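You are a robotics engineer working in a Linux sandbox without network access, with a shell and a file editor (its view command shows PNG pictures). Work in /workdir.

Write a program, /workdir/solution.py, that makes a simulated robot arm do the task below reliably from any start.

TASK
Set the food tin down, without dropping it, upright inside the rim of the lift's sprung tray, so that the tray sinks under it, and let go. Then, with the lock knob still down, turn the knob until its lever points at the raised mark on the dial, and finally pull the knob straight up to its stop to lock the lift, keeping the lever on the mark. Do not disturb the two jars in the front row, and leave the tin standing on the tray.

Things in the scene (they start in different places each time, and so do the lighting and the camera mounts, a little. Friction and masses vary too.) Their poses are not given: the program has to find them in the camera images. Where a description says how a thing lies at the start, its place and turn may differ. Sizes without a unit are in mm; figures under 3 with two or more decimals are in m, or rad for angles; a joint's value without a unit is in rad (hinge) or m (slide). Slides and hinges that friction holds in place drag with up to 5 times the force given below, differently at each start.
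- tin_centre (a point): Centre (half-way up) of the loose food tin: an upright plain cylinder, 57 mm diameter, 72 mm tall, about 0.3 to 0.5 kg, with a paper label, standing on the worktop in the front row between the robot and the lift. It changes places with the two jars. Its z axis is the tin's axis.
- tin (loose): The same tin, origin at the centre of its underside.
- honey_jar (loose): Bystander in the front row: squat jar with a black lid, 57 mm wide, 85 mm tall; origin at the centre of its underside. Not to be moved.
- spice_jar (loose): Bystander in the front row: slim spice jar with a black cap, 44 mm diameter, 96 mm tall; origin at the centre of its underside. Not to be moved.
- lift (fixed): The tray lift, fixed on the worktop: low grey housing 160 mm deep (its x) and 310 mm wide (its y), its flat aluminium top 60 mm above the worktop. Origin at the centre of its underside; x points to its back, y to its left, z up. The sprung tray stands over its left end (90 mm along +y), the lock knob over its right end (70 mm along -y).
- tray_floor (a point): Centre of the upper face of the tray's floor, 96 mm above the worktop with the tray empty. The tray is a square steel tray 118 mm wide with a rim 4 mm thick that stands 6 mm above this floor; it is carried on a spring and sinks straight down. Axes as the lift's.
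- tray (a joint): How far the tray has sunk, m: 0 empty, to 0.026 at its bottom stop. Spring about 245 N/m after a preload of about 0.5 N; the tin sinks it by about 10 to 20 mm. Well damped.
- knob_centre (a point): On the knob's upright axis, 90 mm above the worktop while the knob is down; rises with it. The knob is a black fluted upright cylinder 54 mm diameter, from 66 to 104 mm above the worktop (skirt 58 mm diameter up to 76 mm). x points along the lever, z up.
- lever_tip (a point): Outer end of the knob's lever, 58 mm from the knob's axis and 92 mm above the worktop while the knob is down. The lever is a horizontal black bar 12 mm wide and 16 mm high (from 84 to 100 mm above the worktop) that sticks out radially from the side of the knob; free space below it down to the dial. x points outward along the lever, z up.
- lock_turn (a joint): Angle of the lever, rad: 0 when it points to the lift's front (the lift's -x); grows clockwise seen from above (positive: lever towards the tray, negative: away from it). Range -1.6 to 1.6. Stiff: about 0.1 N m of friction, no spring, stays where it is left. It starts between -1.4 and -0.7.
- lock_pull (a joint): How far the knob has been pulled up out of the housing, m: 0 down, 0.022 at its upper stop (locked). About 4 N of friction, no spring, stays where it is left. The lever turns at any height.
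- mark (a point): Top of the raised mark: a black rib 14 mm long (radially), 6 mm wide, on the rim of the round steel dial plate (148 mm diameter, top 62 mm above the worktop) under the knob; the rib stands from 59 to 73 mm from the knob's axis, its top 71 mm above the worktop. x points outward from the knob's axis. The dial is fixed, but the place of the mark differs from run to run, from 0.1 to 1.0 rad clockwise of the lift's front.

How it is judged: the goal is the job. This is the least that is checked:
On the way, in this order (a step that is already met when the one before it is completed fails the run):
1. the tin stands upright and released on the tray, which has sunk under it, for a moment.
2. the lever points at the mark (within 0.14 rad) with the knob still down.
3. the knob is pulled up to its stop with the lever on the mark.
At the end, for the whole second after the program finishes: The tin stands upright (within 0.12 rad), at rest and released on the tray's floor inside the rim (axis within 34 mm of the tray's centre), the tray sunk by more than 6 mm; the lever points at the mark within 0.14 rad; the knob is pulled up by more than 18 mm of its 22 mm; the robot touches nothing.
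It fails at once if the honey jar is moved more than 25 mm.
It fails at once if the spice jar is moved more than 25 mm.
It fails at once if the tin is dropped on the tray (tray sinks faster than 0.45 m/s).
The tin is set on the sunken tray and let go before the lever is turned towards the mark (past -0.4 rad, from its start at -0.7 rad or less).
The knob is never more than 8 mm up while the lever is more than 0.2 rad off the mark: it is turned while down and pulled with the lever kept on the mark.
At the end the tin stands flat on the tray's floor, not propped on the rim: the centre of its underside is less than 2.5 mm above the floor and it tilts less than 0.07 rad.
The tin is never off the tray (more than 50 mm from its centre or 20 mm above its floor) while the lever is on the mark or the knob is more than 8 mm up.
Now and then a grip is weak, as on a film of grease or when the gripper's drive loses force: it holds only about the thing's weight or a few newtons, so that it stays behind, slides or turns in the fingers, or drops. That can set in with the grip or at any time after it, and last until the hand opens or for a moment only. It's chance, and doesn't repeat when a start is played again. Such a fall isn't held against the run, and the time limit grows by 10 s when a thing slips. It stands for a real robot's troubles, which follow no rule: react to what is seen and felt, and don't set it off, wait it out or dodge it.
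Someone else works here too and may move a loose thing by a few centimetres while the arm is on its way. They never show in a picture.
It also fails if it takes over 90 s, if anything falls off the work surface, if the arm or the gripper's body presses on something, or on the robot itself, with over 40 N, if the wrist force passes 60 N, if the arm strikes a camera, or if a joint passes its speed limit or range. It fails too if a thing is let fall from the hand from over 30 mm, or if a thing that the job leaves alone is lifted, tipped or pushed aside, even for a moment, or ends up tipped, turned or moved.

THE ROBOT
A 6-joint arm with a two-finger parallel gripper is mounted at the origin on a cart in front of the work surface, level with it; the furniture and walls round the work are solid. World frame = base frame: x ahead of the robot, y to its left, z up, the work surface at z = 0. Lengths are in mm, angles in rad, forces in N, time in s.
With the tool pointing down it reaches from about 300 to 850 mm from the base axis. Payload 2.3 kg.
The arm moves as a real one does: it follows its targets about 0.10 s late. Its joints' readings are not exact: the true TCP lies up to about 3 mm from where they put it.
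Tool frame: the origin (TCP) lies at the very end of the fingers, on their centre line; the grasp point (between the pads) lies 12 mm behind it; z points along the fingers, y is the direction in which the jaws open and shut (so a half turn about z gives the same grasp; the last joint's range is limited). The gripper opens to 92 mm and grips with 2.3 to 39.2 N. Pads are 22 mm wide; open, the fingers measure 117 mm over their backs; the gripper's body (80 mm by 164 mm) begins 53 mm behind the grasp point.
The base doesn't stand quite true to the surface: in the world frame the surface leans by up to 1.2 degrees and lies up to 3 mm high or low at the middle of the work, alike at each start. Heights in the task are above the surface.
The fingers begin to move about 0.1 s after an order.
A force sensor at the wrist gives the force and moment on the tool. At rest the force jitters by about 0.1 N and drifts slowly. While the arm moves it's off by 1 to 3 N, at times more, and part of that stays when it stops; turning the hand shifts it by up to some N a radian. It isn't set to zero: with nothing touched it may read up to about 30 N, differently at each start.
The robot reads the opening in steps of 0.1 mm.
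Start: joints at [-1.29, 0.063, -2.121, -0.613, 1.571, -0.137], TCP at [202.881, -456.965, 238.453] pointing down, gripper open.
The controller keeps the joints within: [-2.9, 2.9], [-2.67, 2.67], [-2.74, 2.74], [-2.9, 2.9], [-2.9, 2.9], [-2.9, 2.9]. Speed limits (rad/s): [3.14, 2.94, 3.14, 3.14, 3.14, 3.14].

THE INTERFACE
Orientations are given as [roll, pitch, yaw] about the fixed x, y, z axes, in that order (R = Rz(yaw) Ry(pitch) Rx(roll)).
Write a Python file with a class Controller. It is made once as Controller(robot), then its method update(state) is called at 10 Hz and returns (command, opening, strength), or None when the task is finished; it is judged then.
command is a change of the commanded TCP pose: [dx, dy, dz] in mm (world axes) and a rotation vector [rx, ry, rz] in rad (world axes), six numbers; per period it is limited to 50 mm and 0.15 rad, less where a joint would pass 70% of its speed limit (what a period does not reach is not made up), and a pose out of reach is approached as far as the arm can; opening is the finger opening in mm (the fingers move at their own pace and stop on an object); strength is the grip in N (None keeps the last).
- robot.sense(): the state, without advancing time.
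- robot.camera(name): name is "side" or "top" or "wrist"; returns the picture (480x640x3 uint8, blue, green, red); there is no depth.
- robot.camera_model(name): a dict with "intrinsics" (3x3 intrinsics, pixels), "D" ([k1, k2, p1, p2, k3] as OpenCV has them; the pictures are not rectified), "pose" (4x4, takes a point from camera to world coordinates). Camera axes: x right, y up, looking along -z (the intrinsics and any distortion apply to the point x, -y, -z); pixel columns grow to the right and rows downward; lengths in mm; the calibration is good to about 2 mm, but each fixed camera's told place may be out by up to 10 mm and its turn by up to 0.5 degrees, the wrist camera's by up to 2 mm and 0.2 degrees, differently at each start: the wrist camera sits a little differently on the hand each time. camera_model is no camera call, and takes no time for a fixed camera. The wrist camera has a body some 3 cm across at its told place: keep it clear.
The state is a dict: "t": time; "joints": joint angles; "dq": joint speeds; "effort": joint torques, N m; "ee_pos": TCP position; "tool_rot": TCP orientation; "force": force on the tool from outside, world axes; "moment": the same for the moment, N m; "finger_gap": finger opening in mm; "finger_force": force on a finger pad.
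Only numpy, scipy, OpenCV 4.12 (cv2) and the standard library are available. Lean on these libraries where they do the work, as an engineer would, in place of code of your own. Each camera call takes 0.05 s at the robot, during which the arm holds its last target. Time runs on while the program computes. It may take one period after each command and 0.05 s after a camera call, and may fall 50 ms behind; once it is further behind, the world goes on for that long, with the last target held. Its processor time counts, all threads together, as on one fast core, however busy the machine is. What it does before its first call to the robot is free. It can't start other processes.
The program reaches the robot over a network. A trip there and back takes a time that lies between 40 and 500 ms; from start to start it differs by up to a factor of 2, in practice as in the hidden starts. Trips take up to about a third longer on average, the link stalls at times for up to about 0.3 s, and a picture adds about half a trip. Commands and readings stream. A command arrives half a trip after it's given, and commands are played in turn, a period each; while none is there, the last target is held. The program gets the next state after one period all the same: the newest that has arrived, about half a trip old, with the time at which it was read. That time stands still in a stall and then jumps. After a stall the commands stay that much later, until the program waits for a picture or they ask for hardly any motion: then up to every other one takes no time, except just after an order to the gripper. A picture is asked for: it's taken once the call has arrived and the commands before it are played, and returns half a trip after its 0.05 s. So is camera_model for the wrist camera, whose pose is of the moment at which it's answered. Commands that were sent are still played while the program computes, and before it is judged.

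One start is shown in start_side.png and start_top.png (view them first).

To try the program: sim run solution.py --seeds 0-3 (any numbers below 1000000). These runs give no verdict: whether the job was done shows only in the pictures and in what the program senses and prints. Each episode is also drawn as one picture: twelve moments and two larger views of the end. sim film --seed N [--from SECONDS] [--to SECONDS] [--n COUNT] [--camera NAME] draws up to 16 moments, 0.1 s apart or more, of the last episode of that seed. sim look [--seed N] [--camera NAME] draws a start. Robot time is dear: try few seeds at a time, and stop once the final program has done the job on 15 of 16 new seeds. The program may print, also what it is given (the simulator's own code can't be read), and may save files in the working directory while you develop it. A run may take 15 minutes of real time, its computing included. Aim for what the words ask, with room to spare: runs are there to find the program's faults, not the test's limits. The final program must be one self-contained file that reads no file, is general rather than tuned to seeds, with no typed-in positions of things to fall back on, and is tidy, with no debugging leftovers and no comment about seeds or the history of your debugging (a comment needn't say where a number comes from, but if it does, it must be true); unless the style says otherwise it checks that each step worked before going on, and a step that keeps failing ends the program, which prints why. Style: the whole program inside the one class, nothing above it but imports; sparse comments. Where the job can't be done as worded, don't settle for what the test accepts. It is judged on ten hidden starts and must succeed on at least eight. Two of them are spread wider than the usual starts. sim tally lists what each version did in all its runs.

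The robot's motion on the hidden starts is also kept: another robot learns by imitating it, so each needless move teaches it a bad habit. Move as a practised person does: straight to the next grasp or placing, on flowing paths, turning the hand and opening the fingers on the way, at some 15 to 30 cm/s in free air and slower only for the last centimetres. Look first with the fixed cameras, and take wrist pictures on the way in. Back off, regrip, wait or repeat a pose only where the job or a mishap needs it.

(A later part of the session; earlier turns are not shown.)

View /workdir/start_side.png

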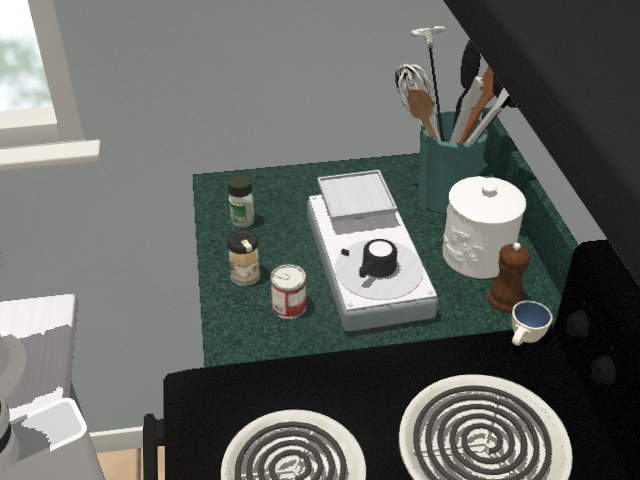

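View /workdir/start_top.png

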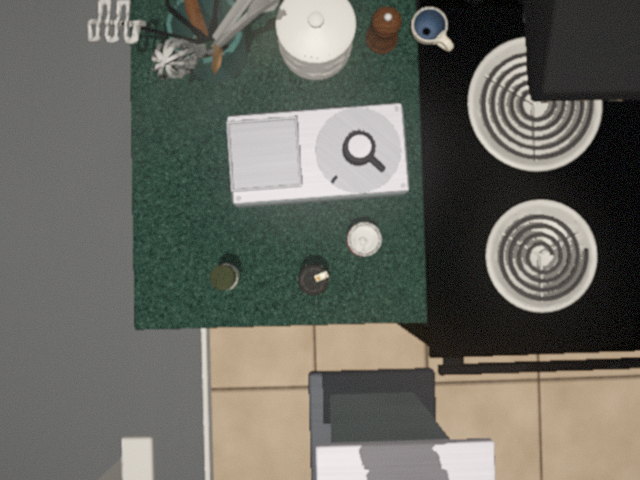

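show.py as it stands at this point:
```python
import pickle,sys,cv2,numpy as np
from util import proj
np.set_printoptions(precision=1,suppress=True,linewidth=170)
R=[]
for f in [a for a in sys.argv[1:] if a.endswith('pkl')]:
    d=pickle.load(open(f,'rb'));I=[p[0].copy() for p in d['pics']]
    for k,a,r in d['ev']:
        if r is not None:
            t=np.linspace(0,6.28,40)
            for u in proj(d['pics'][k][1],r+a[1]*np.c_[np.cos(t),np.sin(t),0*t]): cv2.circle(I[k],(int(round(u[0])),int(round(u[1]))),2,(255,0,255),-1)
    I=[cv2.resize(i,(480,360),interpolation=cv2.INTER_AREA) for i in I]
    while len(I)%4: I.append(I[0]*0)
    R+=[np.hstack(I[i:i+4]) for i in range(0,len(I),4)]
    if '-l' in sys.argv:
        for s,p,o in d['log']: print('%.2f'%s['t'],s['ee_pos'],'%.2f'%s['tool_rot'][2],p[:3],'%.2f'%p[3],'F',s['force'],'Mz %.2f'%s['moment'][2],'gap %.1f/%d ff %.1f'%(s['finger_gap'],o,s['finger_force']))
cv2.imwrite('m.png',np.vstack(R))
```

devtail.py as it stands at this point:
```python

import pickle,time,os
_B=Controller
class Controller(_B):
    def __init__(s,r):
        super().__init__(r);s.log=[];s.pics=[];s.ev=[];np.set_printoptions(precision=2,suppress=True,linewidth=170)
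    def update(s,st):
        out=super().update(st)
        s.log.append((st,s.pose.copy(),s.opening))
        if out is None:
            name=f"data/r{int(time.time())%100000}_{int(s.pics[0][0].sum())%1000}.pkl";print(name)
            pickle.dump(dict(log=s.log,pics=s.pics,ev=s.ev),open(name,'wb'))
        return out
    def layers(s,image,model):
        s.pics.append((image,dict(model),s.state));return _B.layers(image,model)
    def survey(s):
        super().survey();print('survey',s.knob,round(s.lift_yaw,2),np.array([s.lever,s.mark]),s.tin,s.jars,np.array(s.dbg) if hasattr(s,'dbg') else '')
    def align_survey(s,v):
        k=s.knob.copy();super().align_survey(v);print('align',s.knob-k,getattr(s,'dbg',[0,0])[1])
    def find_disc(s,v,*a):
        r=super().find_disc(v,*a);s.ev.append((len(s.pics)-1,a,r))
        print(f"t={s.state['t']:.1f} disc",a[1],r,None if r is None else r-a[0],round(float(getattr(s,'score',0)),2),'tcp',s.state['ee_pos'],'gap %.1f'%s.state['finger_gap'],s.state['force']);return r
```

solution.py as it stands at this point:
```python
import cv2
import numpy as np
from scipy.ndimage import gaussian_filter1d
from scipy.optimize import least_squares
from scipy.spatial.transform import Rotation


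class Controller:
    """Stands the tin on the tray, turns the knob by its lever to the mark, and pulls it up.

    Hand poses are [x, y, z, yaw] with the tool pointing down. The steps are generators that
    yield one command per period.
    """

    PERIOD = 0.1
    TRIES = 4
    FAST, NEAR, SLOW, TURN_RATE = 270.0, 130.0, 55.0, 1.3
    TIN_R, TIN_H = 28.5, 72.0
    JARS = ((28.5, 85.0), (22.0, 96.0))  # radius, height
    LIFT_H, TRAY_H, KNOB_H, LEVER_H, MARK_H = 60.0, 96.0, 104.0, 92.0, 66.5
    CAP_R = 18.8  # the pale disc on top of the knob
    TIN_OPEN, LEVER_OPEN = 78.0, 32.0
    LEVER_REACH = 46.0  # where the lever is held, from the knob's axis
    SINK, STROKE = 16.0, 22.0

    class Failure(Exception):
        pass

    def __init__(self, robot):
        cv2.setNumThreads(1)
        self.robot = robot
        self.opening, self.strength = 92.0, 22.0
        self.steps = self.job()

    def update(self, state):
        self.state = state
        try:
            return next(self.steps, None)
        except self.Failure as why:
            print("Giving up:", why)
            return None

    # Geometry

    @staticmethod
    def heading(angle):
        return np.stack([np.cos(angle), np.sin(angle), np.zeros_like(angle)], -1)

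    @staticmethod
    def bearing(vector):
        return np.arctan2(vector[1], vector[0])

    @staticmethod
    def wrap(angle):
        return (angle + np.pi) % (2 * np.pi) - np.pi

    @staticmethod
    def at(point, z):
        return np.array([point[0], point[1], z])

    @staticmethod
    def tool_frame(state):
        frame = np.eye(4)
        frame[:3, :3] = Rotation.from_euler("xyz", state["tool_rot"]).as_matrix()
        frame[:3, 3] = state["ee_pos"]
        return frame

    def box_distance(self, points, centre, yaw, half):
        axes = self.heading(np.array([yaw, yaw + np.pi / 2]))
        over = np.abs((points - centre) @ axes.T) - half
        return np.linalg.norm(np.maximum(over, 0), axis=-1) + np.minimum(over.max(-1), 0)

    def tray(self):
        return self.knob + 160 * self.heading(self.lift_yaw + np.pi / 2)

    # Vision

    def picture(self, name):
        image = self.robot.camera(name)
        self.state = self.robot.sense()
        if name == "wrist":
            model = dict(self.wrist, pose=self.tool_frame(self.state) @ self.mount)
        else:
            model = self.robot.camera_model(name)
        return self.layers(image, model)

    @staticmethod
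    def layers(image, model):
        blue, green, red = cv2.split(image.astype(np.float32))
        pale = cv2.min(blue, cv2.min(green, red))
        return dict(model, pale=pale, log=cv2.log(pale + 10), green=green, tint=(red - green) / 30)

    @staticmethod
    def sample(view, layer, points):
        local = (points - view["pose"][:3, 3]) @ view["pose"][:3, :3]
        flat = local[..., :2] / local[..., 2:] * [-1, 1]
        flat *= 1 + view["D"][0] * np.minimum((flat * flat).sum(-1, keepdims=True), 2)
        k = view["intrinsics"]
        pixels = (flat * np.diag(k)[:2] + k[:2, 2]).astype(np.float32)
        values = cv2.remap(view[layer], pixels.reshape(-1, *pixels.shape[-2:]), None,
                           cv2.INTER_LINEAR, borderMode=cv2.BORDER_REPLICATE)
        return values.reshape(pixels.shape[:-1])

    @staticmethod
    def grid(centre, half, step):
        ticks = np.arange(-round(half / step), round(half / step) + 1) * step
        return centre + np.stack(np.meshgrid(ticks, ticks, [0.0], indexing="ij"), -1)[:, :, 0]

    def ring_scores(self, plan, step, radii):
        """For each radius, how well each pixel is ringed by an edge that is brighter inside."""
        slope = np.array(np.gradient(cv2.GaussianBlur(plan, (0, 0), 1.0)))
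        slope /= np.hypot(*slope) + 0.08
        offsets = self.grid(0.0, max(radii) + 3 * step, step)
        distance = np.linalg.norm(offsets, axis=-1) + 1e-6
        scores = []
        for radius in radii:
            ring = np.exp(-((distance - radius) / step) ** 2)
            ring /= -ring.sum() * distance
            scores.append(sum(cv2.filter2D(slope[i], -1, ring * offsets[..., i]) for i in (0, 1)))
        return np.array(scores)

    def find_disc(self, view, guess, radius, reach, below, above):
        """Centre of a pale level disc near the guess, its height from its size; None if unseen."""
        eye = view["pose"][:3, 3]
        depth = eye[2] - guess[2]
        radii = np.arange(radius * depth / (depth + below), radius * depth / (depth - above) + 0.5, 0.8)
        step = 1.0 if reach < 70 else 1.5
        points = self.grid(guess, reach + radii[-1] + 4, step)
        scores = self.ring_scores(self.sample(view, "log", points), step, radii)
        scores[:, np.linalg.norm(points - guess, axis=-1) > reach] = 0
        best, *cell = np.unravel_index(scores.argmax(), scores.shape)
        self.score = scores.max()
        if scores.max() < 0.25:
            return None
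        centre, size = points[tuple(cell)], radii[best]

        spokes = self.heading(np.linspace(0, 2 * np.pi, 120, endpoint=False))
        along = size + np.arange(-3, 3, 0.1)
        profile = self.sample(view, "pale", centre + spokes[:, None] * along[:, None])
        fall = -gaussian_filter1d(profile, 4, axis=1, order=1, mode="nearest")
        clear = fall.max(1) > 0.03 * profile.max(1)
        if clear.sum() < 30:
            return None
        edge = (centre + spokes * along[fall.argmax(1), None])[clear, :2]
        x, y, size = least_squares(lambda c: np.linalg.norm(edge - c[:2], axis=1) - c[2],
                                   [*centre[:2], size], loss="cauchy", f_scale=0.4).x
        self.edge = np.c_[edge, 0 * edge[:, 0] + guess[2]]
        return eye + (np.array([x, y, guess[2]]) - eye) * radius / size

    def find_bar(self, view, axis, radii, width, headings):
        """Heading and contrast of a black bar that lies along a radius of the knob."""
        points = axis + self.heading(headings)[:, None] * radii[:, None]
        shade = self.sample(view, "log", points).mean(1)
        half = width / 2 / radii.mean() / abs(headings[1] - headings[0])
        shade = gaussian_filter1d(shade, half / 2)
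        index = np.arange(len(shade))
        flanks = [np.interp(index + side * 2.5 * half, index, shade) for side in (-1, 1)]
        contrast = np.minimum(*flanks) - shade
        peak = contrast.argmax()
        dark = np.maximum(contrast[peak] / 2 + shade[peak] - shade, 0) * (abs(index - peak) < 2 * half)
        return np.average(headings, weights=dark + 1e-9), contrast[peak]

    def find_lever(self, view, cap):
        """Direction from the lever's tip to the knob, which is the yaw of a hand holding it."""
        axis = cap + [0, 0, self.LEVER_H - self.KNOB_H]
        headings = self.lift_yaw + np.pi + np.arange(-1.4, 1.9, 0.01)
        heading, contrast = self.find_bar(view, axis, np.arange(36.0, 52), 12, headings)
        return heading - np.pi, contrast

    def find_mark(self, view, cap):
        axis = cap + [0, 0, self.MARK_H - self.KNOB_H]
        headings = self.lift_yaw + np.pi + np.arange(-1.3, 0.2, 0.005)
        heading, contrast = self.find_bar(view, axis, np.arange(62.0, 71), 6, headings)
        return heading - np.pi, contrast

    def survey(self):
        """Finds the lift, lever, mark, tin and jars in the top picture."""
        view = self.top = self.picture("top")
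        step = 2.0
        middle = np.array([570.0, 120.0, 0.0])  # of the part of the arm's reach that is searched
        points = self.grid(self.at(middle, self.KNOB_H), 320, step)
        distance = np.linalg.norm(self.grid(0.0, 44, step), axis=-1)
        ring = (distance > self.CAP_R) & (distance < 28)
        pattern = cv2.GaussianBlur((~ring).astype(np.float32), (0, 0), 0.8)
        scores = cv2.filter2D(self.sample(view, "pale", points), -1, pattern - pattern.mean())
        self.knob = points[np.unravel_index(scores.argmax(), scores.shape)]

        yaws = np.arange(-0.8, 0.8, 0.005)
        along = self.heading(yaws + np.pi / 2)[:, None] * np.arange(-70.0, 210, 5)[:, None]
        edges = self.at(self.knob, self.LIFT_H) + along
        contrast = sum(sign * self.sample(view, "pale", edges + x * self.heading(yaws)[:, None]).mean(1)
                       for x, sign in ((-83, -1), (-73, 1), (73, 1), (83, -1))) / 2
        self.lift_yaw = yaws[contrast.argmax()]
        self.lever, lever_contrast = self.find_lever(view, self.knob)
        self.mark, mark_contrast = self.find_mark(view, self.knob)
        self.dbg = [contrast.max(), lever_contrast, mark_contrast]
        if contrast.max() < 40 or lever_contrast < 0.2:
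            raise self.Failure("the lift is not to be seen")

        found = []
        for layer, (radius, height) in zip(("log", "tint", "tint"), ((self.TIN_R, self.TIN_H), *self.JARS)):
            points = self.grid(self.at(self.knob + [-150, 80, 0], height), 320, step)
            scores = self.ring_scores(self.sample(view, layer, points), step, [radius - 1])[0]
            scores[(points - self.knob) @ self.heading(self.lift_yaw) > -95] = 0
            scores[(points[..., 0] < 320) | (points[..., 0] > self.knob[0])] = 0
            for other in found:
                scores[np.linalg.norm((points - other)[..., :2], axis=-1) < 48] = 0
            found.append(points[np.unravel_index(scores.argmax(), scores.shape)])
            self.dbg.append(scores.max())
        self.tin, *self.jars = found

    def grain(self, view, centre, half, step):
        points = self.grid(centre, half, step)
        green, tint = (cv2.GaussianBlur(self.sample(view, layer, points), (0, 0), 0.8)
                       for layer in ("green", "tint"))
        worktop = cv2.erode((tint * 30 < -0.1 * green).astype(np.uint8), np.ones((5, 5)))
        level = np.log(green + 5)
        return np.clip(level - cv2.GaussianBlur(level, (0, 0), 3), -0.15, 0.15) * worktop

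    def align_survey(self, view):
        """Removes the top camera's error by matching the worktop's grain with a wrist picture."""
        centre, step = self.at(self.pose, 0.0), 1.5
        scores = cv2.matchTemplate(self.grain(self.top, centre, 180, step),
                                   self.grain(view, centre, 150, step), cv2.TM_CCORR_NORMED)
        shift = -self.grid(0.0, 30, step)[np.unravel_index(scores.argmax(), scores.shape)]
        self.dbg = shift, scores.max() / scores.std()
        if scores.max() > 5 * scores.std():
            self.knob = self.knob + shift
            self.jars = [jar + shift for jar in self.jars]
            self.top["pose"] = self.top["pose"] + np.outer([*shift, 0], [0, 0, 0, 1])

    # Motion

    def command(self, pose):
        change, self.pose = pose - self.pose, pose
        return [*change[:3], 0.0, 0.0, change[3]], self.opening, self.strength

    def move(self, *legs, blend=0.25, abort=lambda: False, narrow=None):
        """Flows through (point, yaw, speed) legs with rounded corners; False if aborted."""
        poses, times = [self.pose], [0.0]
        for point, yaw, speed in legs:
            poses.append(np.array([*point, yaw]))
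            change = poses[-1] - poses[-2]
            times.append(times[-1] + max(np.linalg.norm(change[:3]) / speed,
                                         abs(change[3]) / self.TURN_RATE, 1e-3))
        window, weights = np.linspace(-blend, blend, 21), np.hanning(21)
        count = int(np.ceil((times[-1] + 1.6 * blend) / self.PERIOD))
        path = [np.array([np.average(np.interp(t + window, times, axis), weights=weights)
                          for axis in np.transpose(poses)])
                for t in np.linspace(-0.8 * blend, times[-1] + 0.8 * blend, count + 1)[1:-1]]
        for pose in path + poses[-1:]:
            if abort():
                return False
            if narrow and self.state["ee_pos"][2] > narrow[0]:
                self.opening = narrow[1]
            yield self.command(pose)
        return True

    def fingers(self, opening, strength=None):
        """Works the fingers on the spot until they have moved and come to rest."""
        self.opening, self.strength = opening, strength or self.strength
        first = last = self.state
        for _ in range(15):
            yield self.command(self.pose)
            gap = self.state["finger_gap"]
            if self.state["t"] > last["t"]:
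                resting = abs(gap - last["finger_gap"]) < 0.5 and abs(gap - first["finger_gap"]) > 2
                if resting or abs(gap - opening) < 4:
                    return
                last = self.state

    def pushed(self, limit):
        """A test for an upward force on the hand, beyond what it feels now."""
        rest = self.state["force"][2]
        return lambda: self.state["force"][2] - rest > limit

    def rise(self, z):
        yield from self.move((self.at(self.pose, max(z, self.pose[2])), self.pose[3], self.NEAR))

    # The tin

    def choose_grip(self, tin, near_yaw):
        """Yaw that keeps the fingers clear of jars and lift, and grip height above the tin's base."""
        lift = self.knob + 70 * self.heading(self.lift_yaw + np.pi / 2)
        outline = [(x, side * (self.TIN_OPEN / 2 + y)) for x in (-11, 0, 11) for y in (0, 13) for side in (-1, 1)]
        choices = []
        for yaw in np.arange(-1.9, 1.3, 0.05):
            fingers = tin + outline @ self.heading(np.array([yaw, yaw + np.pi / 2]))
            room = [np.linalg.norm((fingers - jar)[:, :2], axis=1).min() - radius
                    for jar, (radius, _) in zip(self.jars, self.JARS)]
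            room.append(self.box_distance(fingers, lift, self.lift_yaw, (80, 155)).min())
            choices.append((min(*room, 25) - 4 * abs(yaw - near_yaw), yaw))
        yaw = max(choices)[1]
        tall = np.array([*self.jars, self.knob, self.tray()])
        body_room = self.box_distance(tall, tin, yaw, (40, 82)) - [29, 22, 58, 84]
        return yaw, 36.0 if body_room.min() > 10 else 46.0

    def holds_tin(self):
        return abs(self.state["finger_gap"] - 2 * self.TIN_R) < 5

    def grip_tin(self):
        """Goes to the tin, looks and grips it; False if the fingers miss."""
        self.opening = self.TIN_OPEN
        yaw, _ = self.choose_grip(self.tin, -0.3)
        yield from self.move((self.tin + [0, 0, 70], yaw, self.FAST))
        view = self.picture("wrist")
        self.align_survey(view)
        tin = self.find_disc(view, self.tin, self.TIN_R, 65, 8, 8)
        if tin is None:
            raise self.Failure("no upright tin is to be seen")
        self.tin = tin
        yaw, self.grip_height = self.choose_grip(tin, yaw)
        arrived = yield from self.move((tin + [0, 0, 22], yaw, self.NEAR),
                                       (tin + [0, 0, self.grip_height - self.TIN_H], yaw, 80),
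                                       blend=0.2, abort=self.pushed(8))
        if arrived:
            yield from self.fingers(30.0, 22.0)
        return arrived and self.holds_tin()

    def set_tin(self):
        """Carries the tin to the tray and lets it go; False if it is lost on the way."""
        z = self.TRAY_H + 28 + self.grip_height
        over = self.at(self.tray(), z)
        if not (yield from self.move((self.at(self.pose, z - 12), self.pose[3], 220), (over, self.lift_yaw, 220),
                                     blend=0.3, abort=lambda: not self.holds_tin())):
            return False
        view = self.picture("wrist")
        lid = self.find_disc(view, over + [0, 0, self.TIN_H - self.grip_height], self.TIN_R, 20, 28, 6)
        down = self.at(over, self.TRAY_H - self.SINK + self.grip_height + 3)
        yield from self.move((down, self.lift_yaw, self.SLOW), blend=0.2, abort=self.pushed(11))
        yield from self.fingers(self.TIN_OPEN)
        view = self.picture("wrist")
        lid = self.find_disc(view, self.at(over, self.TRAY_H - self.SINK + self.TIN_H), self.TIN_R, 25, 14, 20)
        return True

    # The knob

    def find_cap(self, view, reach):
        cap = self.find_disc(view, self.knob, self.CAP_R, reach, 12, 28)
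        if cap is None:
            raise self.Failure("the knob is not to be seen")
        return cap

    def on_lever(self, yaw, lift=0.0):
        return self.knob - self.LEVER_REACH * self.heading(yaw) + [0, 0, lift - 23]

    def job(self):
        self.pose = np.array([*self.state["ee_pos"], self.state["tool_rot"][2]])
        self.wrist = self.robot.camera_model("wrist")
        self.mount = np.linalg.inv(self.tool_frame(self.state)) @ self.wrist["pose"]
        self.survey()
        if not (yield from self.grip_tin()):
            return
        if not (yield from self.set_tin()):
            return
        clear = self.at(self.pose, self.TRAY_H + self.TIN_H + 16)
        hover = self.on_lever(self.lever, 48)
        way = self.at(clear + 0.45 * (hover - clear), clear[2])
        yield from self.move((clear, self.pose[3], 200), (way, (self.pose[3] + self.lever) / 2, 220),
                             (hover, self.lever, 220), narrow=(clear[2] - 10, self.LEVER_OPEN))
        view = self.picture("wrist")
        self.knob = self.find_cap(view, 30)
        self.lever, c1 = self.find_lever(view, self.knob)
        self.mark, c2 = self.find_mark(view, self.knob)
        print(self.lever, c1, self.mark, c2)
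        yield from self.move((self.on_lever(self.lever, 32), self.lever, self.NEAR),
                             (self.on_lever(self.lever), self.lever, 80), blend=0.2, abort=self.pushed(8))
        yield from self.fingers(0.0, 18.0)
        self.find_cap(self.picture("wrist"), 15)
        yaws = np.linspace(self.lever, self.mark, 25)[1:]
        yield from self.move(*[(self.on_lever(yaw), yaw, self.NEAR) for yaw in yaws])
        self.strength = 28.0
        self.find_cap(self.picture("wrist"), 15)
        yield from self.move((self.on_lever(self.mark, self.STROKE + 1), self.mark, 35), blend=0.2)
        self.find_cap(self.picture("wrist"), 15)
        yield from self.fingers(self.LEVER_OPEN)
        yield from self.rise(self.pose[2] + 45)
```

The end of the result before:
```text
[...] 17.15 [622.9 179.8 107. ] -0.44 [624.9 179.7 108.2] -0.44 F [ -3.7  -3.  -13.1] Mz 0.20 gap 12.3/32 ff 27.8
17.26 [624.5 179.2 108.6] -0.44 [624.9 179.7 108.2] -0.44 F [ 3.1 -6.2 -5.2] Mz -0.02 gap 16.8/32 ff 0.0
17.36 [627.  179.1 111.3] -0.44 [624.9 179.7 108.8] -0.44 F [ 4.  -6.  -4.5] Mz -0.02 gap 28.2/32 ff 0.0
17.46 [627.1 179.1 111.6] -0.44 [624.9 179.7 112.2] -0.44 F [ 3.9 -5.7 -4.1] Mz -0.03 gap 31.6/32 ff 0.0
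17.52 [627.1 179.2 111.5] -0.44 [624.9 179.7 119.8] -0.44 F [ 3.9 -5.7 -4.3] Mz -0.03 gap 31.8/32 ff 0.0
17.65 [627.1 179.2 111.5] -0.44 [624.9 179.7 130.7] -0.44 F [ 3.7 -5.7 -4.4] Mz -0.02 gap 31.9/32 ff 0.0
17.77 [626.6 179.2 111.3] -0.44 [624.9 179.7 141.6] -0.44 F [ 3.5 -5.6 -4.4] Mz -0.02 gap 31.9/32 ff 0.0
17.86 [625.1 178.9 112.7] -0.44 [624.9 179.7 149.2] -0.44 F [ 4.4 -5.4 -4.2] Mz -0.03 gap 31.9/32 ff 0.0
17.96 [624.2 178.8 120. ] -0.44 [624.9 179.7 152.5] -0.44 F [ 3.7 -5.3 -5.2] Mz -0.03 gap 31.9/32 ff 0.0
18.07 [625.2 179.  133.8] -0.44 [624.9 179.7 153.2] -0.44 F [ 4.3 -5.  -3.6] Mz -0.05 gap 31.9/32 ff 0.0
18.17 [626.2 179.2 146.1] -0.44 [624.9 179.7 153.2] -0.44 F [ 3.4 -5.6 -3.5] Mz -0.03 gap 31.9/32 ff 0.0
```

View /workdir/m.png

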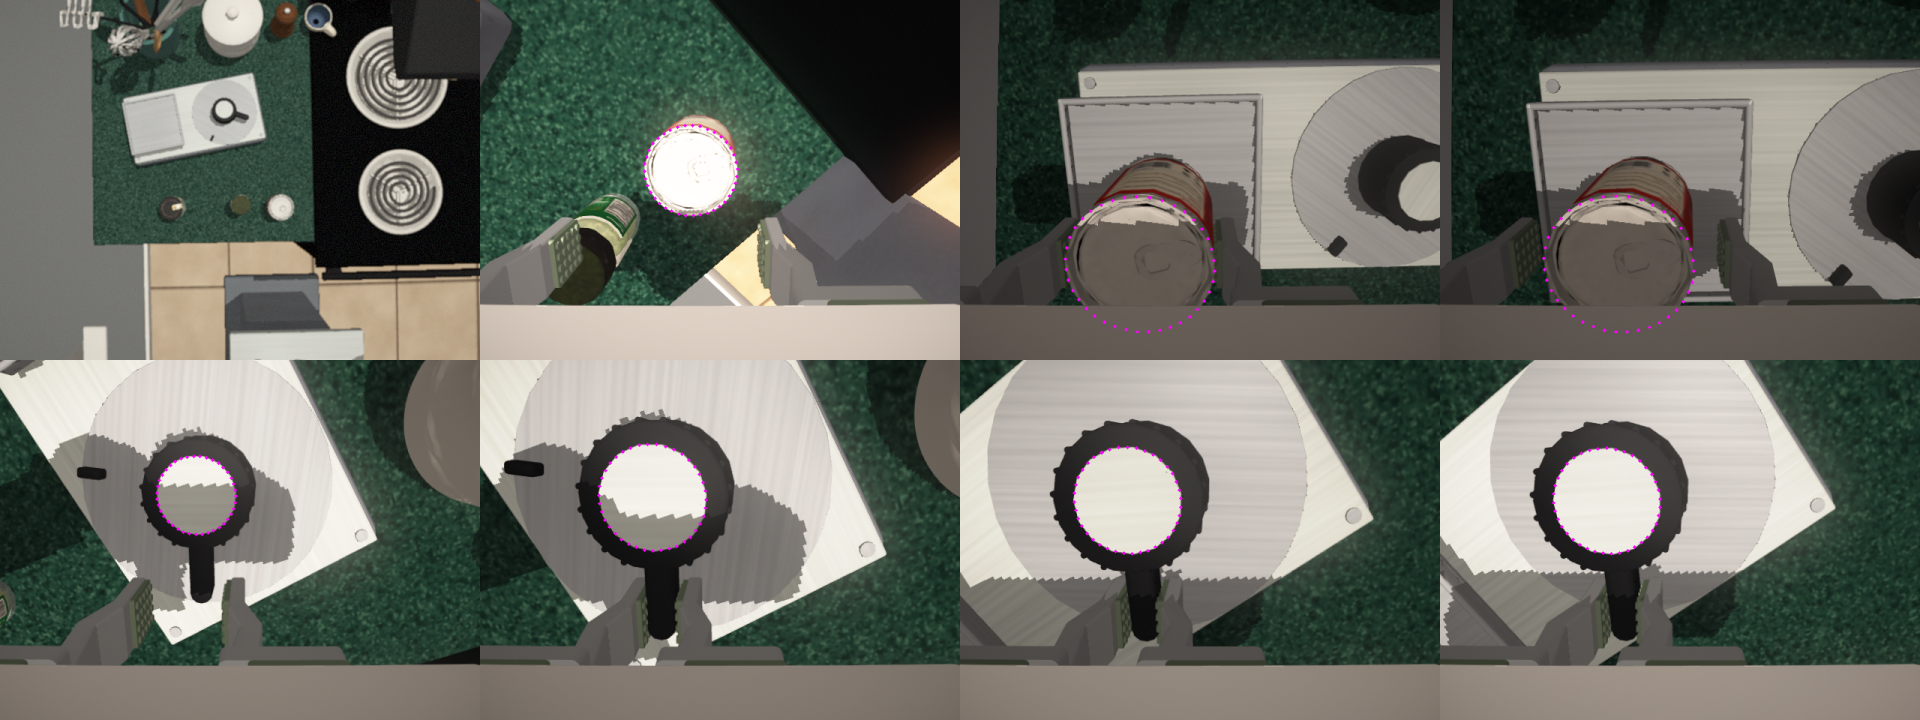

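```bash
cd /workdir; python3 - <<'E'
s=open('solution.py').read()
a=s.index("    def pushed(self")
s=s[:a]+'''    def pushed(self, limit):
        """A test for an upward force on the hand, beyond what it feels now."""
        rest = self.state["force"][2]
        return lambda: self.state["force"][2] - rest > limit

    def rise(self, z):
        if z > self.pose[2]:
            yield from self.move((self.at(self.pose, z), self.pose[3], self.NEAR))

    # The tin

    def obstacles(self, points, z):
        """Least distance, as the function `points` measures it, to anything that reaches height z."""

    def choose_grip(self, near_yaw):
        """The yaw that keeps the fingers clear of other things, and the TCP's depth below the lid."""
        lift = self.knob + 70 * self.heading(self.lift_yaw + np.pi / 2)
        posts = [(jar, *size) for jar, size in zip(self.jars, self.JARS)] + [(self.knob, 58, self.KNOB_H)]
        boxes = [(lift, (80, 155), self.LIFT_H), (self.tray(), (59, 59), self.TRAY_H + 6)]

        def room(outline, yaw, z):
            points = self.tin + outline @ self.heading(np.array([yaw, yaw + np.pi / 2]))
            gaps = [np.linalg.norm((points - centre)[:, :2], axis=1).min() - radius
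                    for centre, radius, top in posts if top > z - 10]
            gaps += [self.box_distance(points, centre, self.lift_yaw, half).min()
                     for centre, half, top in boxes if top > z - 10]
            return min(gaps + [25])

        fingers = np.array([(x, side * (self.TIN_OPEN / 2 + y))
                            for x in (-11, 0, 11) for y in (0, 13) for side in (-1, 1)])
        body = np.array([(x, y) for x in np.linspace(-40, 40, 5) for y in np.linspace(-82, 82, 9)])
        tips = self.tin[2] - self.surface - 36
        yaw = max(np.arange(-1.9, 1.6, 0.05), key=lambda y: room(fingers, y, tips) - 4 * abs(y - near_yaw))
        return yaw, 36.0 if min(room(body, yaw, tips + 65), room(fingers, yaw, tips)) > 10 else 26.0

    def holds_tin(self):
        return abs(self.state["finger_gap"] - 2 * self.TIN_R) < 5

    def on_tray(self, lid):
        """Whether a tin with its lid here stands inside the rim of the sunken tray."""
        sunk = self.surface + self.TRAY_H + self.TIN_H - lid[2]
        return self.box_distance(lid, self.tray(), self.lift_yaw, (20, 20)) < 0 and 2 < sunk < 32

    def grip_tin(self):
        """Goes to the tin, looks and grips it; False if it is not where expected or not held."""
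        self.opening = self.TIN_OPEN
        yaw, _ = self.choose_grip(self.pose[3] if self.aligned else -0.3)
        yield from self.move((self.tin + [0, 0, 70], yaw, self.FAST))
        view = self.picture("wrist")
        lid = self.find_disc(view, self.tin, self.TIN_R, 65, 8, 8)
        if lid is None:
            return False
        self.tin = lid
        if not self.aligned:
            self.align_survey(view)
            self.surface, self.aligned = np.clip(lid[2] - self.TIN_H, -5, 5), True
        yaw, self.grip_depth = self.choose_grip(yaw)
        over = self.at(lid, max(lid[2] + 24, self.surface + self.KNOB_H + 6))
        if not (yield from self.move((over, yaw, self.NEAR), (lid - [0, 0, self.grip_depth], yaw, 90),
                                     blend=0.2, abort=self.pushed(8))):
            return False
        yield from self.fingers(30.0, 22.0)
        return self.holds_tin()

    def set_tin(self):
        """Carries the tin to the tray and lets it go; False unless it is then seen standing there."""
        floor = self.surface + self.TRAY_H
        over = self.at(self.tray(), floor + 28 + self.TIN_H - self.grip_depth)
        held = yield from self.move((self.at(self.pose, over[2] - 10), self.pose[3], 220),
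                                    (over, self.lift_yaw, 220), blend=0.3, abort=lambda: not self.holds_tin())
        if held:
            view = self.picture("wrist")
            held = self.holds_tin()
        self.tin = self.at(self.state["ee_pos"], self.surface + self.TIN_H)
        if not held:
            return False

        lid = self.find_disc(view, self.state["ee_pos"] + [0, 0, self.grip_depth], self.TIN_R, 14, 28, 5)
        slid = 0.0 if lid is None else self.state["ee_pos"][2] + self.grip_depth - lid[2]
        seated = self.at(over, floor - self.SINK + self.TIN_H)
        hanging = self.state["force"][2]
        down = seated + [0, 0, max(slid, 0) - self.grip_depth]
        yield from self.move((down + [0, 0, 26], self.lift_yaw, 100), (down, self.lift_yaw, self.SLOW),
                             blend=0.2, abort=self.pushed(11))
        if slid > 6:
            yield from self.hold(4)
            if self.holds_tin() and self.state["force"][2] - hanging < 2:
                yield from self.move((seated - [0, 0, self.grip_depth], self.lift_yaw, 25), abort=self.pushed(2.5))
        yield from self.fingers(self.TIN_OPEN)
        lid = self.find_disc(self.picture("wrist"), seated, self.TIN_R, 25, 12, 14)
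        return lid is not None and self.on_tray(lid)

    def look_for_tin(self):
        """Lets go and looks from higher up for the tin, wherever it has come to stand."""
        yield from self.fingers(self.TIN_OPEN)
        last = self.at(self.tin, self.surface + self.TIN_H)
        for height, reach in ((205, 90), (300, 200)):
            look = self.at(last, self.surface + height)
            yield from self.move((self.at(self.pose, max(self.pose[2], look[2] - 25)), self.pose[3], 220),
                                 (look, self.pose[3], 220))
            lid = self.find_disc(self.picture("wrist"), last, self.TIN_R, reach, 8, 102, least=0.45)
            if lid is not None:
                self.tin = lid
                return
        raise self.Failure("the tin is not to be seen standing anywhere near")

    def load_tray(self):
        for _ in range(self.TRIES):
            if (yield from self.grip_tin()) and (yield from self.set_tin()):
                return
            print("The tin is not on the tray yet; looking for it")
            yield from self.look_for_tin()
            if self.on_tray(self.tin):
                return
        raise self.Failure("the tin could not be set on the tray")

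    # The knob

    def see_knob(self, reach):
        view = self.picture("wrist")
        cap = self.find_disc(view, self.knob, self.CAP_R, reach, 10, 26, least=0.45)
        if cap is None:
            raise self.Failure("the knob is not to be seen")
        self.knob = cap
        return view

    def on_lever(self, yaw, above=0.0):
        return self.knob - self.LEVER_REACH * self.heading(yaw) + [0, 0, above - 23]

    def holds_lever(self):
        return 9 < self.state["finger_gap"] < 17

    def read_dial(self, *legs, narrow=None):
        """Goes by way of the legs to just above the lever and measures the knob and lever."""
        yield from self.move(*legs, (self.on_lever(self.lever, 48), self.lever, 220), narrow=narrow)
        yield from self.hold(1)
        view = self.see_knob(30)
        self.lever, contrast = self.find_lever(view, self.knob)
        if contrast < 0.2:
            raise self.Failure("the lever is not to be seen")
        return view

    def grip_lever(self):
        legs = [(self.on_lever(self.lever, 32), self.lever, self.NEAR), (self.on_lever(self.lever), self.lever, 80)]
        if self.pose[2] < legs[0][0][2]:
            del legs[0]
        if not (yield from self.move(*legs, blend=0.2, abort=self.pushed(8))):
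            return False
        yield from self.fingers(0.0, 16.0)
        return self.holds_lever()

    def turn(self):
        """Swings the held lever round the knob's axis until it is seen to point at the mark."""
        for _ in range(3):
            swing = self.mark - self.lever
            if abs(swing) > 0.03:
                arm, yaw = self.pose[:3] - self.knob, self.pose[3]
                legs = [(self.knob + Rotation.from_euler("z", a).apply(arm), yaw + a, self.NEAR)
                        for a in np.linspace(0, swing, 25)[1:]]
                if not (yield from self.move(*legs, abort=lambda: self.state["finger_gap"] > 24)):
                    return False
            self.see_knob(15)
            if not self.holds_lever():
                return False
            self.lever = self.bearing(self.knob - self.state["ee_pos"])
            if abs(self.lever - self.mark) < 0.05:
                return True
        return False

    def pull(self, top):
        """Pulls a little beyond the stop, which the give of arm and pads takes up."""
        self.strength = 28.0
        target = self.at(self.state["ee_pos"], self.pose[2] + top - self.knob[2] + 4)
        yield from self.move((target, self.pose[3], 40), blend=0.2)
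        self.see_knob(15)
        return self.knob[2] > top - 1.5

    def lock(self):
        clear = self.at(self.pose, max(self.pose[2], self.surface + self.TRAY_H + self.TIN_H + 14))
        away = self.at(clear + 0.45 * (self.on_lever(self.lever) - clear), clear[2])
        view = yield from self.read_dial((clear, self.pose[3], 200), (away, (self.pose[3] + self.lever) / 2, 220),
                                         narrow=(clear[2] - 12, self.LEVER_OPEN))
        mark, contrast = self.find_mark(view, self.knob)
        self.dbg = self.mark, mark, contrast
        if contrast > 0.25 and abs(mark - self.mark) < 0.2:
            self.mark = mark
        top = self.knob[2] + self.STROKE

        for _ in range(self.TRIES):
            turned = (yield from self.grip_lever()) and (yield from self.turn())
            locked = turned and (yield from self.pull(top))
            yield from self.fingers(max(self.LEVER_OPEN, self.state["finger_gap"] + 10))
            if locked:
                yield from self.rise(self.knob[2] + 25)
                return
            print("The knob has not followed the hand; gripping it again")
            if not turned:
                self.lever = self.pose[3]
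                yield from self.read_dial(narrow=(self.knob[2] + 5, self.LEVER_OPEN))
        raise self.Failure("the knob could not be turned to the mark and pulled up")

    def job(self):
        self.pose = np.array([*self.state["ee_pos"], self.state["tool_rot"][2]])
        self.wrist = self.robot.camera_model("wrist")
        self.mount = np.linalg.inv(self.tool_frame(self.state)) @ self.wrist["pose"]
        self.survey()
        yield from self.load_tray()
        yield from self.lock()
'''
s=s.replace('''    def obstacles(self, points, z):
        """Least distance, as the function `points` measures it, to anything that reaches height z."""

''','')
s=s.replace('''    def fingers(self''','''    def hold(self, periods):
        for _ in range(periods):
            yield self.command(self.pose)

    def fingers(self''')
s=s.replace("reach, below, above):","reach, below, above, least=0.25):").replace("scores.max() < 0.25","scores.max() < least")
s=s.replace("""        self.steps = self.job()""","""        self.surface, self.aligned = 0.0, False
        self.steps = self.job()""")
s=s.replace("np.arange(36.0, 52)","np.arange(34.0, 48)")
s=s.replace("""            self.top["pose"] = self.top["pose"] + np.outer([*shift, 0], [0, 0, 0, 1])\n""","")
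s=s.replace("""        self.edge = np.c_[edge, 0 * edge[:, 0] + guess[2]]\n""","")
s=s.replace('''    @staticmethod
    def wrap(angle):
        return (angle + np.pi) % (2 * np.pi) - np.pi

''','')
s=s.replace("""        middle = np.array([570.0, 120.0, 0.0])  # of the part of the arm's reach that is searched
        points = self.grid(self.at(middle, self.KNOB_H), 320, step)
""","""        eye, axis = view["pose"][:3, 3], view["pose"][:3, 2]
        points = self.grid(eye + axis * (self.KNOB_H - eye[2]) / axis[2], 320, step)
""")
open('solution.py','w').write(s)
s=open('devtail.py').read()
s=s.replace("def find_disc(s,v,*a):","def find_disc(s,v,*a,**k):").replace("find_disc(v,*a)","find_disc(v,*a,**k)")
s+='''    def find_mark(s,v,c):
        r=super().find_mark(v,c);print('mark',np.round(r,3));return r
    def turn(s):
        r=yield from super().turn()
        v=_B.layers(*s.pics[-1][:2])
        print('turn',r,'mark %.3f geom %.3f'%(s.mark,s.lever),'direct',np.round(s.find_lever(v,s.knob),3));return r
'''
open('devtail.py','w').write(s)
E
cat > go.sh <<'E'
cat solution.py devtail.py $2 > dev.py; sim run dev.py --seeds $1 | tee out.txt; python3 show.py $(grep -o 'data/r.*pkl' out.txt)
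E
bash go.sh 10-13
```

View /workdir/m.png

```text
seed 10: stopped at 14.88 s: the force at the wrist passed 60 N (14.88 s, 0.46 s of it while the program computed)
  peaks (forces smoothed over 0.04 s; joint_speed as a share of its limit): {'wrist_N': 92.09, 'joint_speed': 0.24}
  printed:
    mark [-0.39  0.62]
    survey [634.36  18.67 104.  ] -0.15 [ 0.68 -0.39] [516.36 218.67  72.  ] [array([452.36, 282.67,  85.  ]), array([476.36,  18.67,  96.  ])] [148.16   1.04   0.62   0.71   0.65   0.47]
    t=3.8 disc 28.5 [516.04 214.47  73.93] [-0.32 -4.19  1.93] 0.75 tcp [515.81 217.81 142.2 ] gap 78.0 [ 3.63 14.49 10.12]
    align [ 0.  -4.5  0. ] 12.166222
    t=8.0 disc 28.5 [653.46 175.65 177.89] [ -4.92   3.74 -20.89] 0.35 tcp [658.38 171.92 162.79] gap 56.9 [ 3.4  14.    5.85]
    t=10.8 disc 28.5 None None 0.24 tcp [659.15 171.72 122.66] gap 77.9 [ 3.81 14.21  9.49]
    The tin is not on the tray yet; looking for it
    t=12.1 disc 28.5 None None 0.43 tcp [658.59 171.63 207.8 ] gap 78.0 [ 3.97 14.27  9.74]
    t=13.3 disc 28.5 [825.01 143.82  50.32] [166.63 -28.1  -23.62] 0.5 tcp [657.94 171.37 301.39] gap 78.0 [ 3.75 14.24  9.4 ]
seed 11: ran (21.37 s, 0.12 s of it while the program computed)
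  peaks (forces smoothed over 0.04 s; joint_speed as a share of its limit): {'wrist_N': 42.25, 'joint_speed': 0.49}
  printed:
    mark [-0.77  0.61]
    survey [625.56  17.14 104.  ] 0.14 [ 1.35 -0.77] [407.56 305.14  72.  ] [array([417.56,  -2.86,  85.  ]), array([399.56, 143.14,  96.  ])] [145.62   1.05   0.61   0.72   0.67   0.57]
    t=4.2 disc 28.5 [418.23 304.59  73.22] [10.67 -0.55  1.22] 0.76 tcp [406.8  303.35 142.79] gap 78.0 [-5.81  4.97 -5.82]
    align [10.5 -1.5  0. ] 12.771353
    t=8.5 disc 28.5 [605.36 170.07 182.82] [ -7.76  -3.61 -15.16] 0.39 tcp [613.12 173.67 161.98] gap 56.9 [-5.12  5.87 -9.02]
    t=11.5 disc 28.5 [613.66 172.3  158.22] [-0.08 -1.78  5.  ] 0.35 tcp [613.58 173.55 117.57] gap 78.0 [-4.78  5.87 -5.62]
    t=13.7 disc 18.8 [640.27  14.83 108.01] [ 4.21 -0.81  4.01] 0.86 tcp [626.89 -30.01 131.11] gap 31.9 [-5.58  8.54 -5.71]
    mark [-0.77  1.46]
    t=17.4 disc 18.8 [636.75  16.12 107.99] [-3.52  1.29 -0.03] 0.85 tcp [605.54  48.26  84.99] gap 12.1 [-18.31   9.85  -0.67]
    turn True mark -0.772 geom -0.800 direct [-0.77  1.39]
    t=18.8 disc 18.8 [636.57  16.26 130.08] [-0.18  0.13 22.09] 0.85 tcp [604.58  47.06 108.74] gap 12.2 [ 17.47   3.95 -39.65]
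    data/r17850_414.pkl
seed 12: ran (19.59 s, 0.17 s of it while the program computed)
  peaks (forces smoothed over 0.04 s; joint_speed as a share of its limit): {'wrist_N': 34.57, 'joint_speed': 0.47}
  printed:
    mark [-0.28  0.69]
    survey [689.49  96.68 104.  ] 0.13 [ 1.16 -0.28] [533.49 214.68  72.  ] [array([445.49,  78.68,  85.  ]), array([533.49, 114.68,  96.  ])] [153.6    1.13   0.69   0.75   0.69   0.54]
    t=4.1 disc 28.5 [532.85 207.02  74.48] [-0.64 -7.67  2.48] 0.82 tcp [532.82 213.41 142.74] gap 78.0 [ 4.21 11.29 -3.17]
    align [-1.5 -9.   0. ] 11.645384
    t=8.0 disc 28.5 [664.73 243.9  187.27] [ -1.98  -0.88 -11.79] 0.44 tcp [666.71 244.78 173.05] gap 56.9 [ 5.   11.35 -7.29]
    t=10.1 disc 28.5 [665.18 245.24 143.8 ] [ -2.07  -1.1  -10.68] 0.32 tcp [667.66 245.92 141.18] gap 78.0 [ 5.34 11.01 -2.69]
    t=12.1 disc 18.8 [692.52  90.39 109.57] [4.53 2.71 5.57] 0.84 tcp [670.37  45.9  131.82] gap 31.9 [ 6.94 11.98 -2.99]
    mark [-0.25  1.72]
    t=15.5 disc 18.8 [692.08  88.71 110.48] [-0.45 -1.68  0.9 ] 0.85 tcp [647.53 100.91  87.27] gap 12.0 [ 0.55 10.25 -0.39]
    turn True mark -0.251 geom -0.267 direct [-0.27  1.33]
    t=16.8 disc 18.8 [691.88  88.71 132.54] [-0.2   0.   22.07] 0.85 tcp [647.2  100.78 109.98] gap 12.0 [ 29.11  10.85 -26.95]
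    data/r17848_264.pkl
seed 13: ran (13.85 s, 0.46 s of it while the program computed)
  peaks (forces smoothed over 0.04 s; joint_speed as a share of its limit): {'wrist_N': 5.5, 'joint_speed': 0.33}; upsets: ['tin was moved 32 mm at 2.4 s']
  printed:
    mark [-1.14  0.53]
    survey [614.14  47.44 104.  ] -0.2 [ 0.75 -1.14] [442.14 125.44  72.  ] [array([434.14, 309.44,  85.  ]), array([456.14, -10.56,  96.  ])] [140.76   0.75   0.53   0.72   0.62   0.32]
    t=3.5 disc 28.5 [418.28  90.66  75.28] [-23.85 -34.78   3.28] 0.55 tcp [441.22 124.62 142.32] gap 78.0 [-1.35 19.41  6.38]
    align [-7.5 -7.5  0. ] 12.910311
    t=8.1 disc 28.5 [636.19 193.66 196.91] [-1.39 -2.36 -2.3 ] 0.4 tcp [637.58 196.02 173.21] gap 56.9 [-1.45 18.75  1.61]
    t=9.8 disc 28.5 None None 0.23 tcp [638.59 196.43 132.21] gap 78.0 [-1.01 18.84  6.15]
    The tin is not on the tray yet; looking for it
    t=11.0 disc 28.5 None None 0.41 tcp [637.39 196.19 208.81] gap 78.0 [-1.17 19.3   6.01]
    t=12.3 disc 28.5 None None 0.41 tcp [637.91 195.58 304.82] gap 78.0 [-1.21 19.08  6.55]
    Giving up: the tin is not to be seen standing anywhere near
    data/r17845_170.pkl
seed 10 drawn, picture: /workdir/pics/film_10_10.png
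seed 11 drawn, picture: /workdir/pics/film_10_11.png
seed 12 drawn, picture: /workdir/pics/film_10_12.png
seed 13 drawn, picture: /workdir/pics/film_10_13.png
4 run
```

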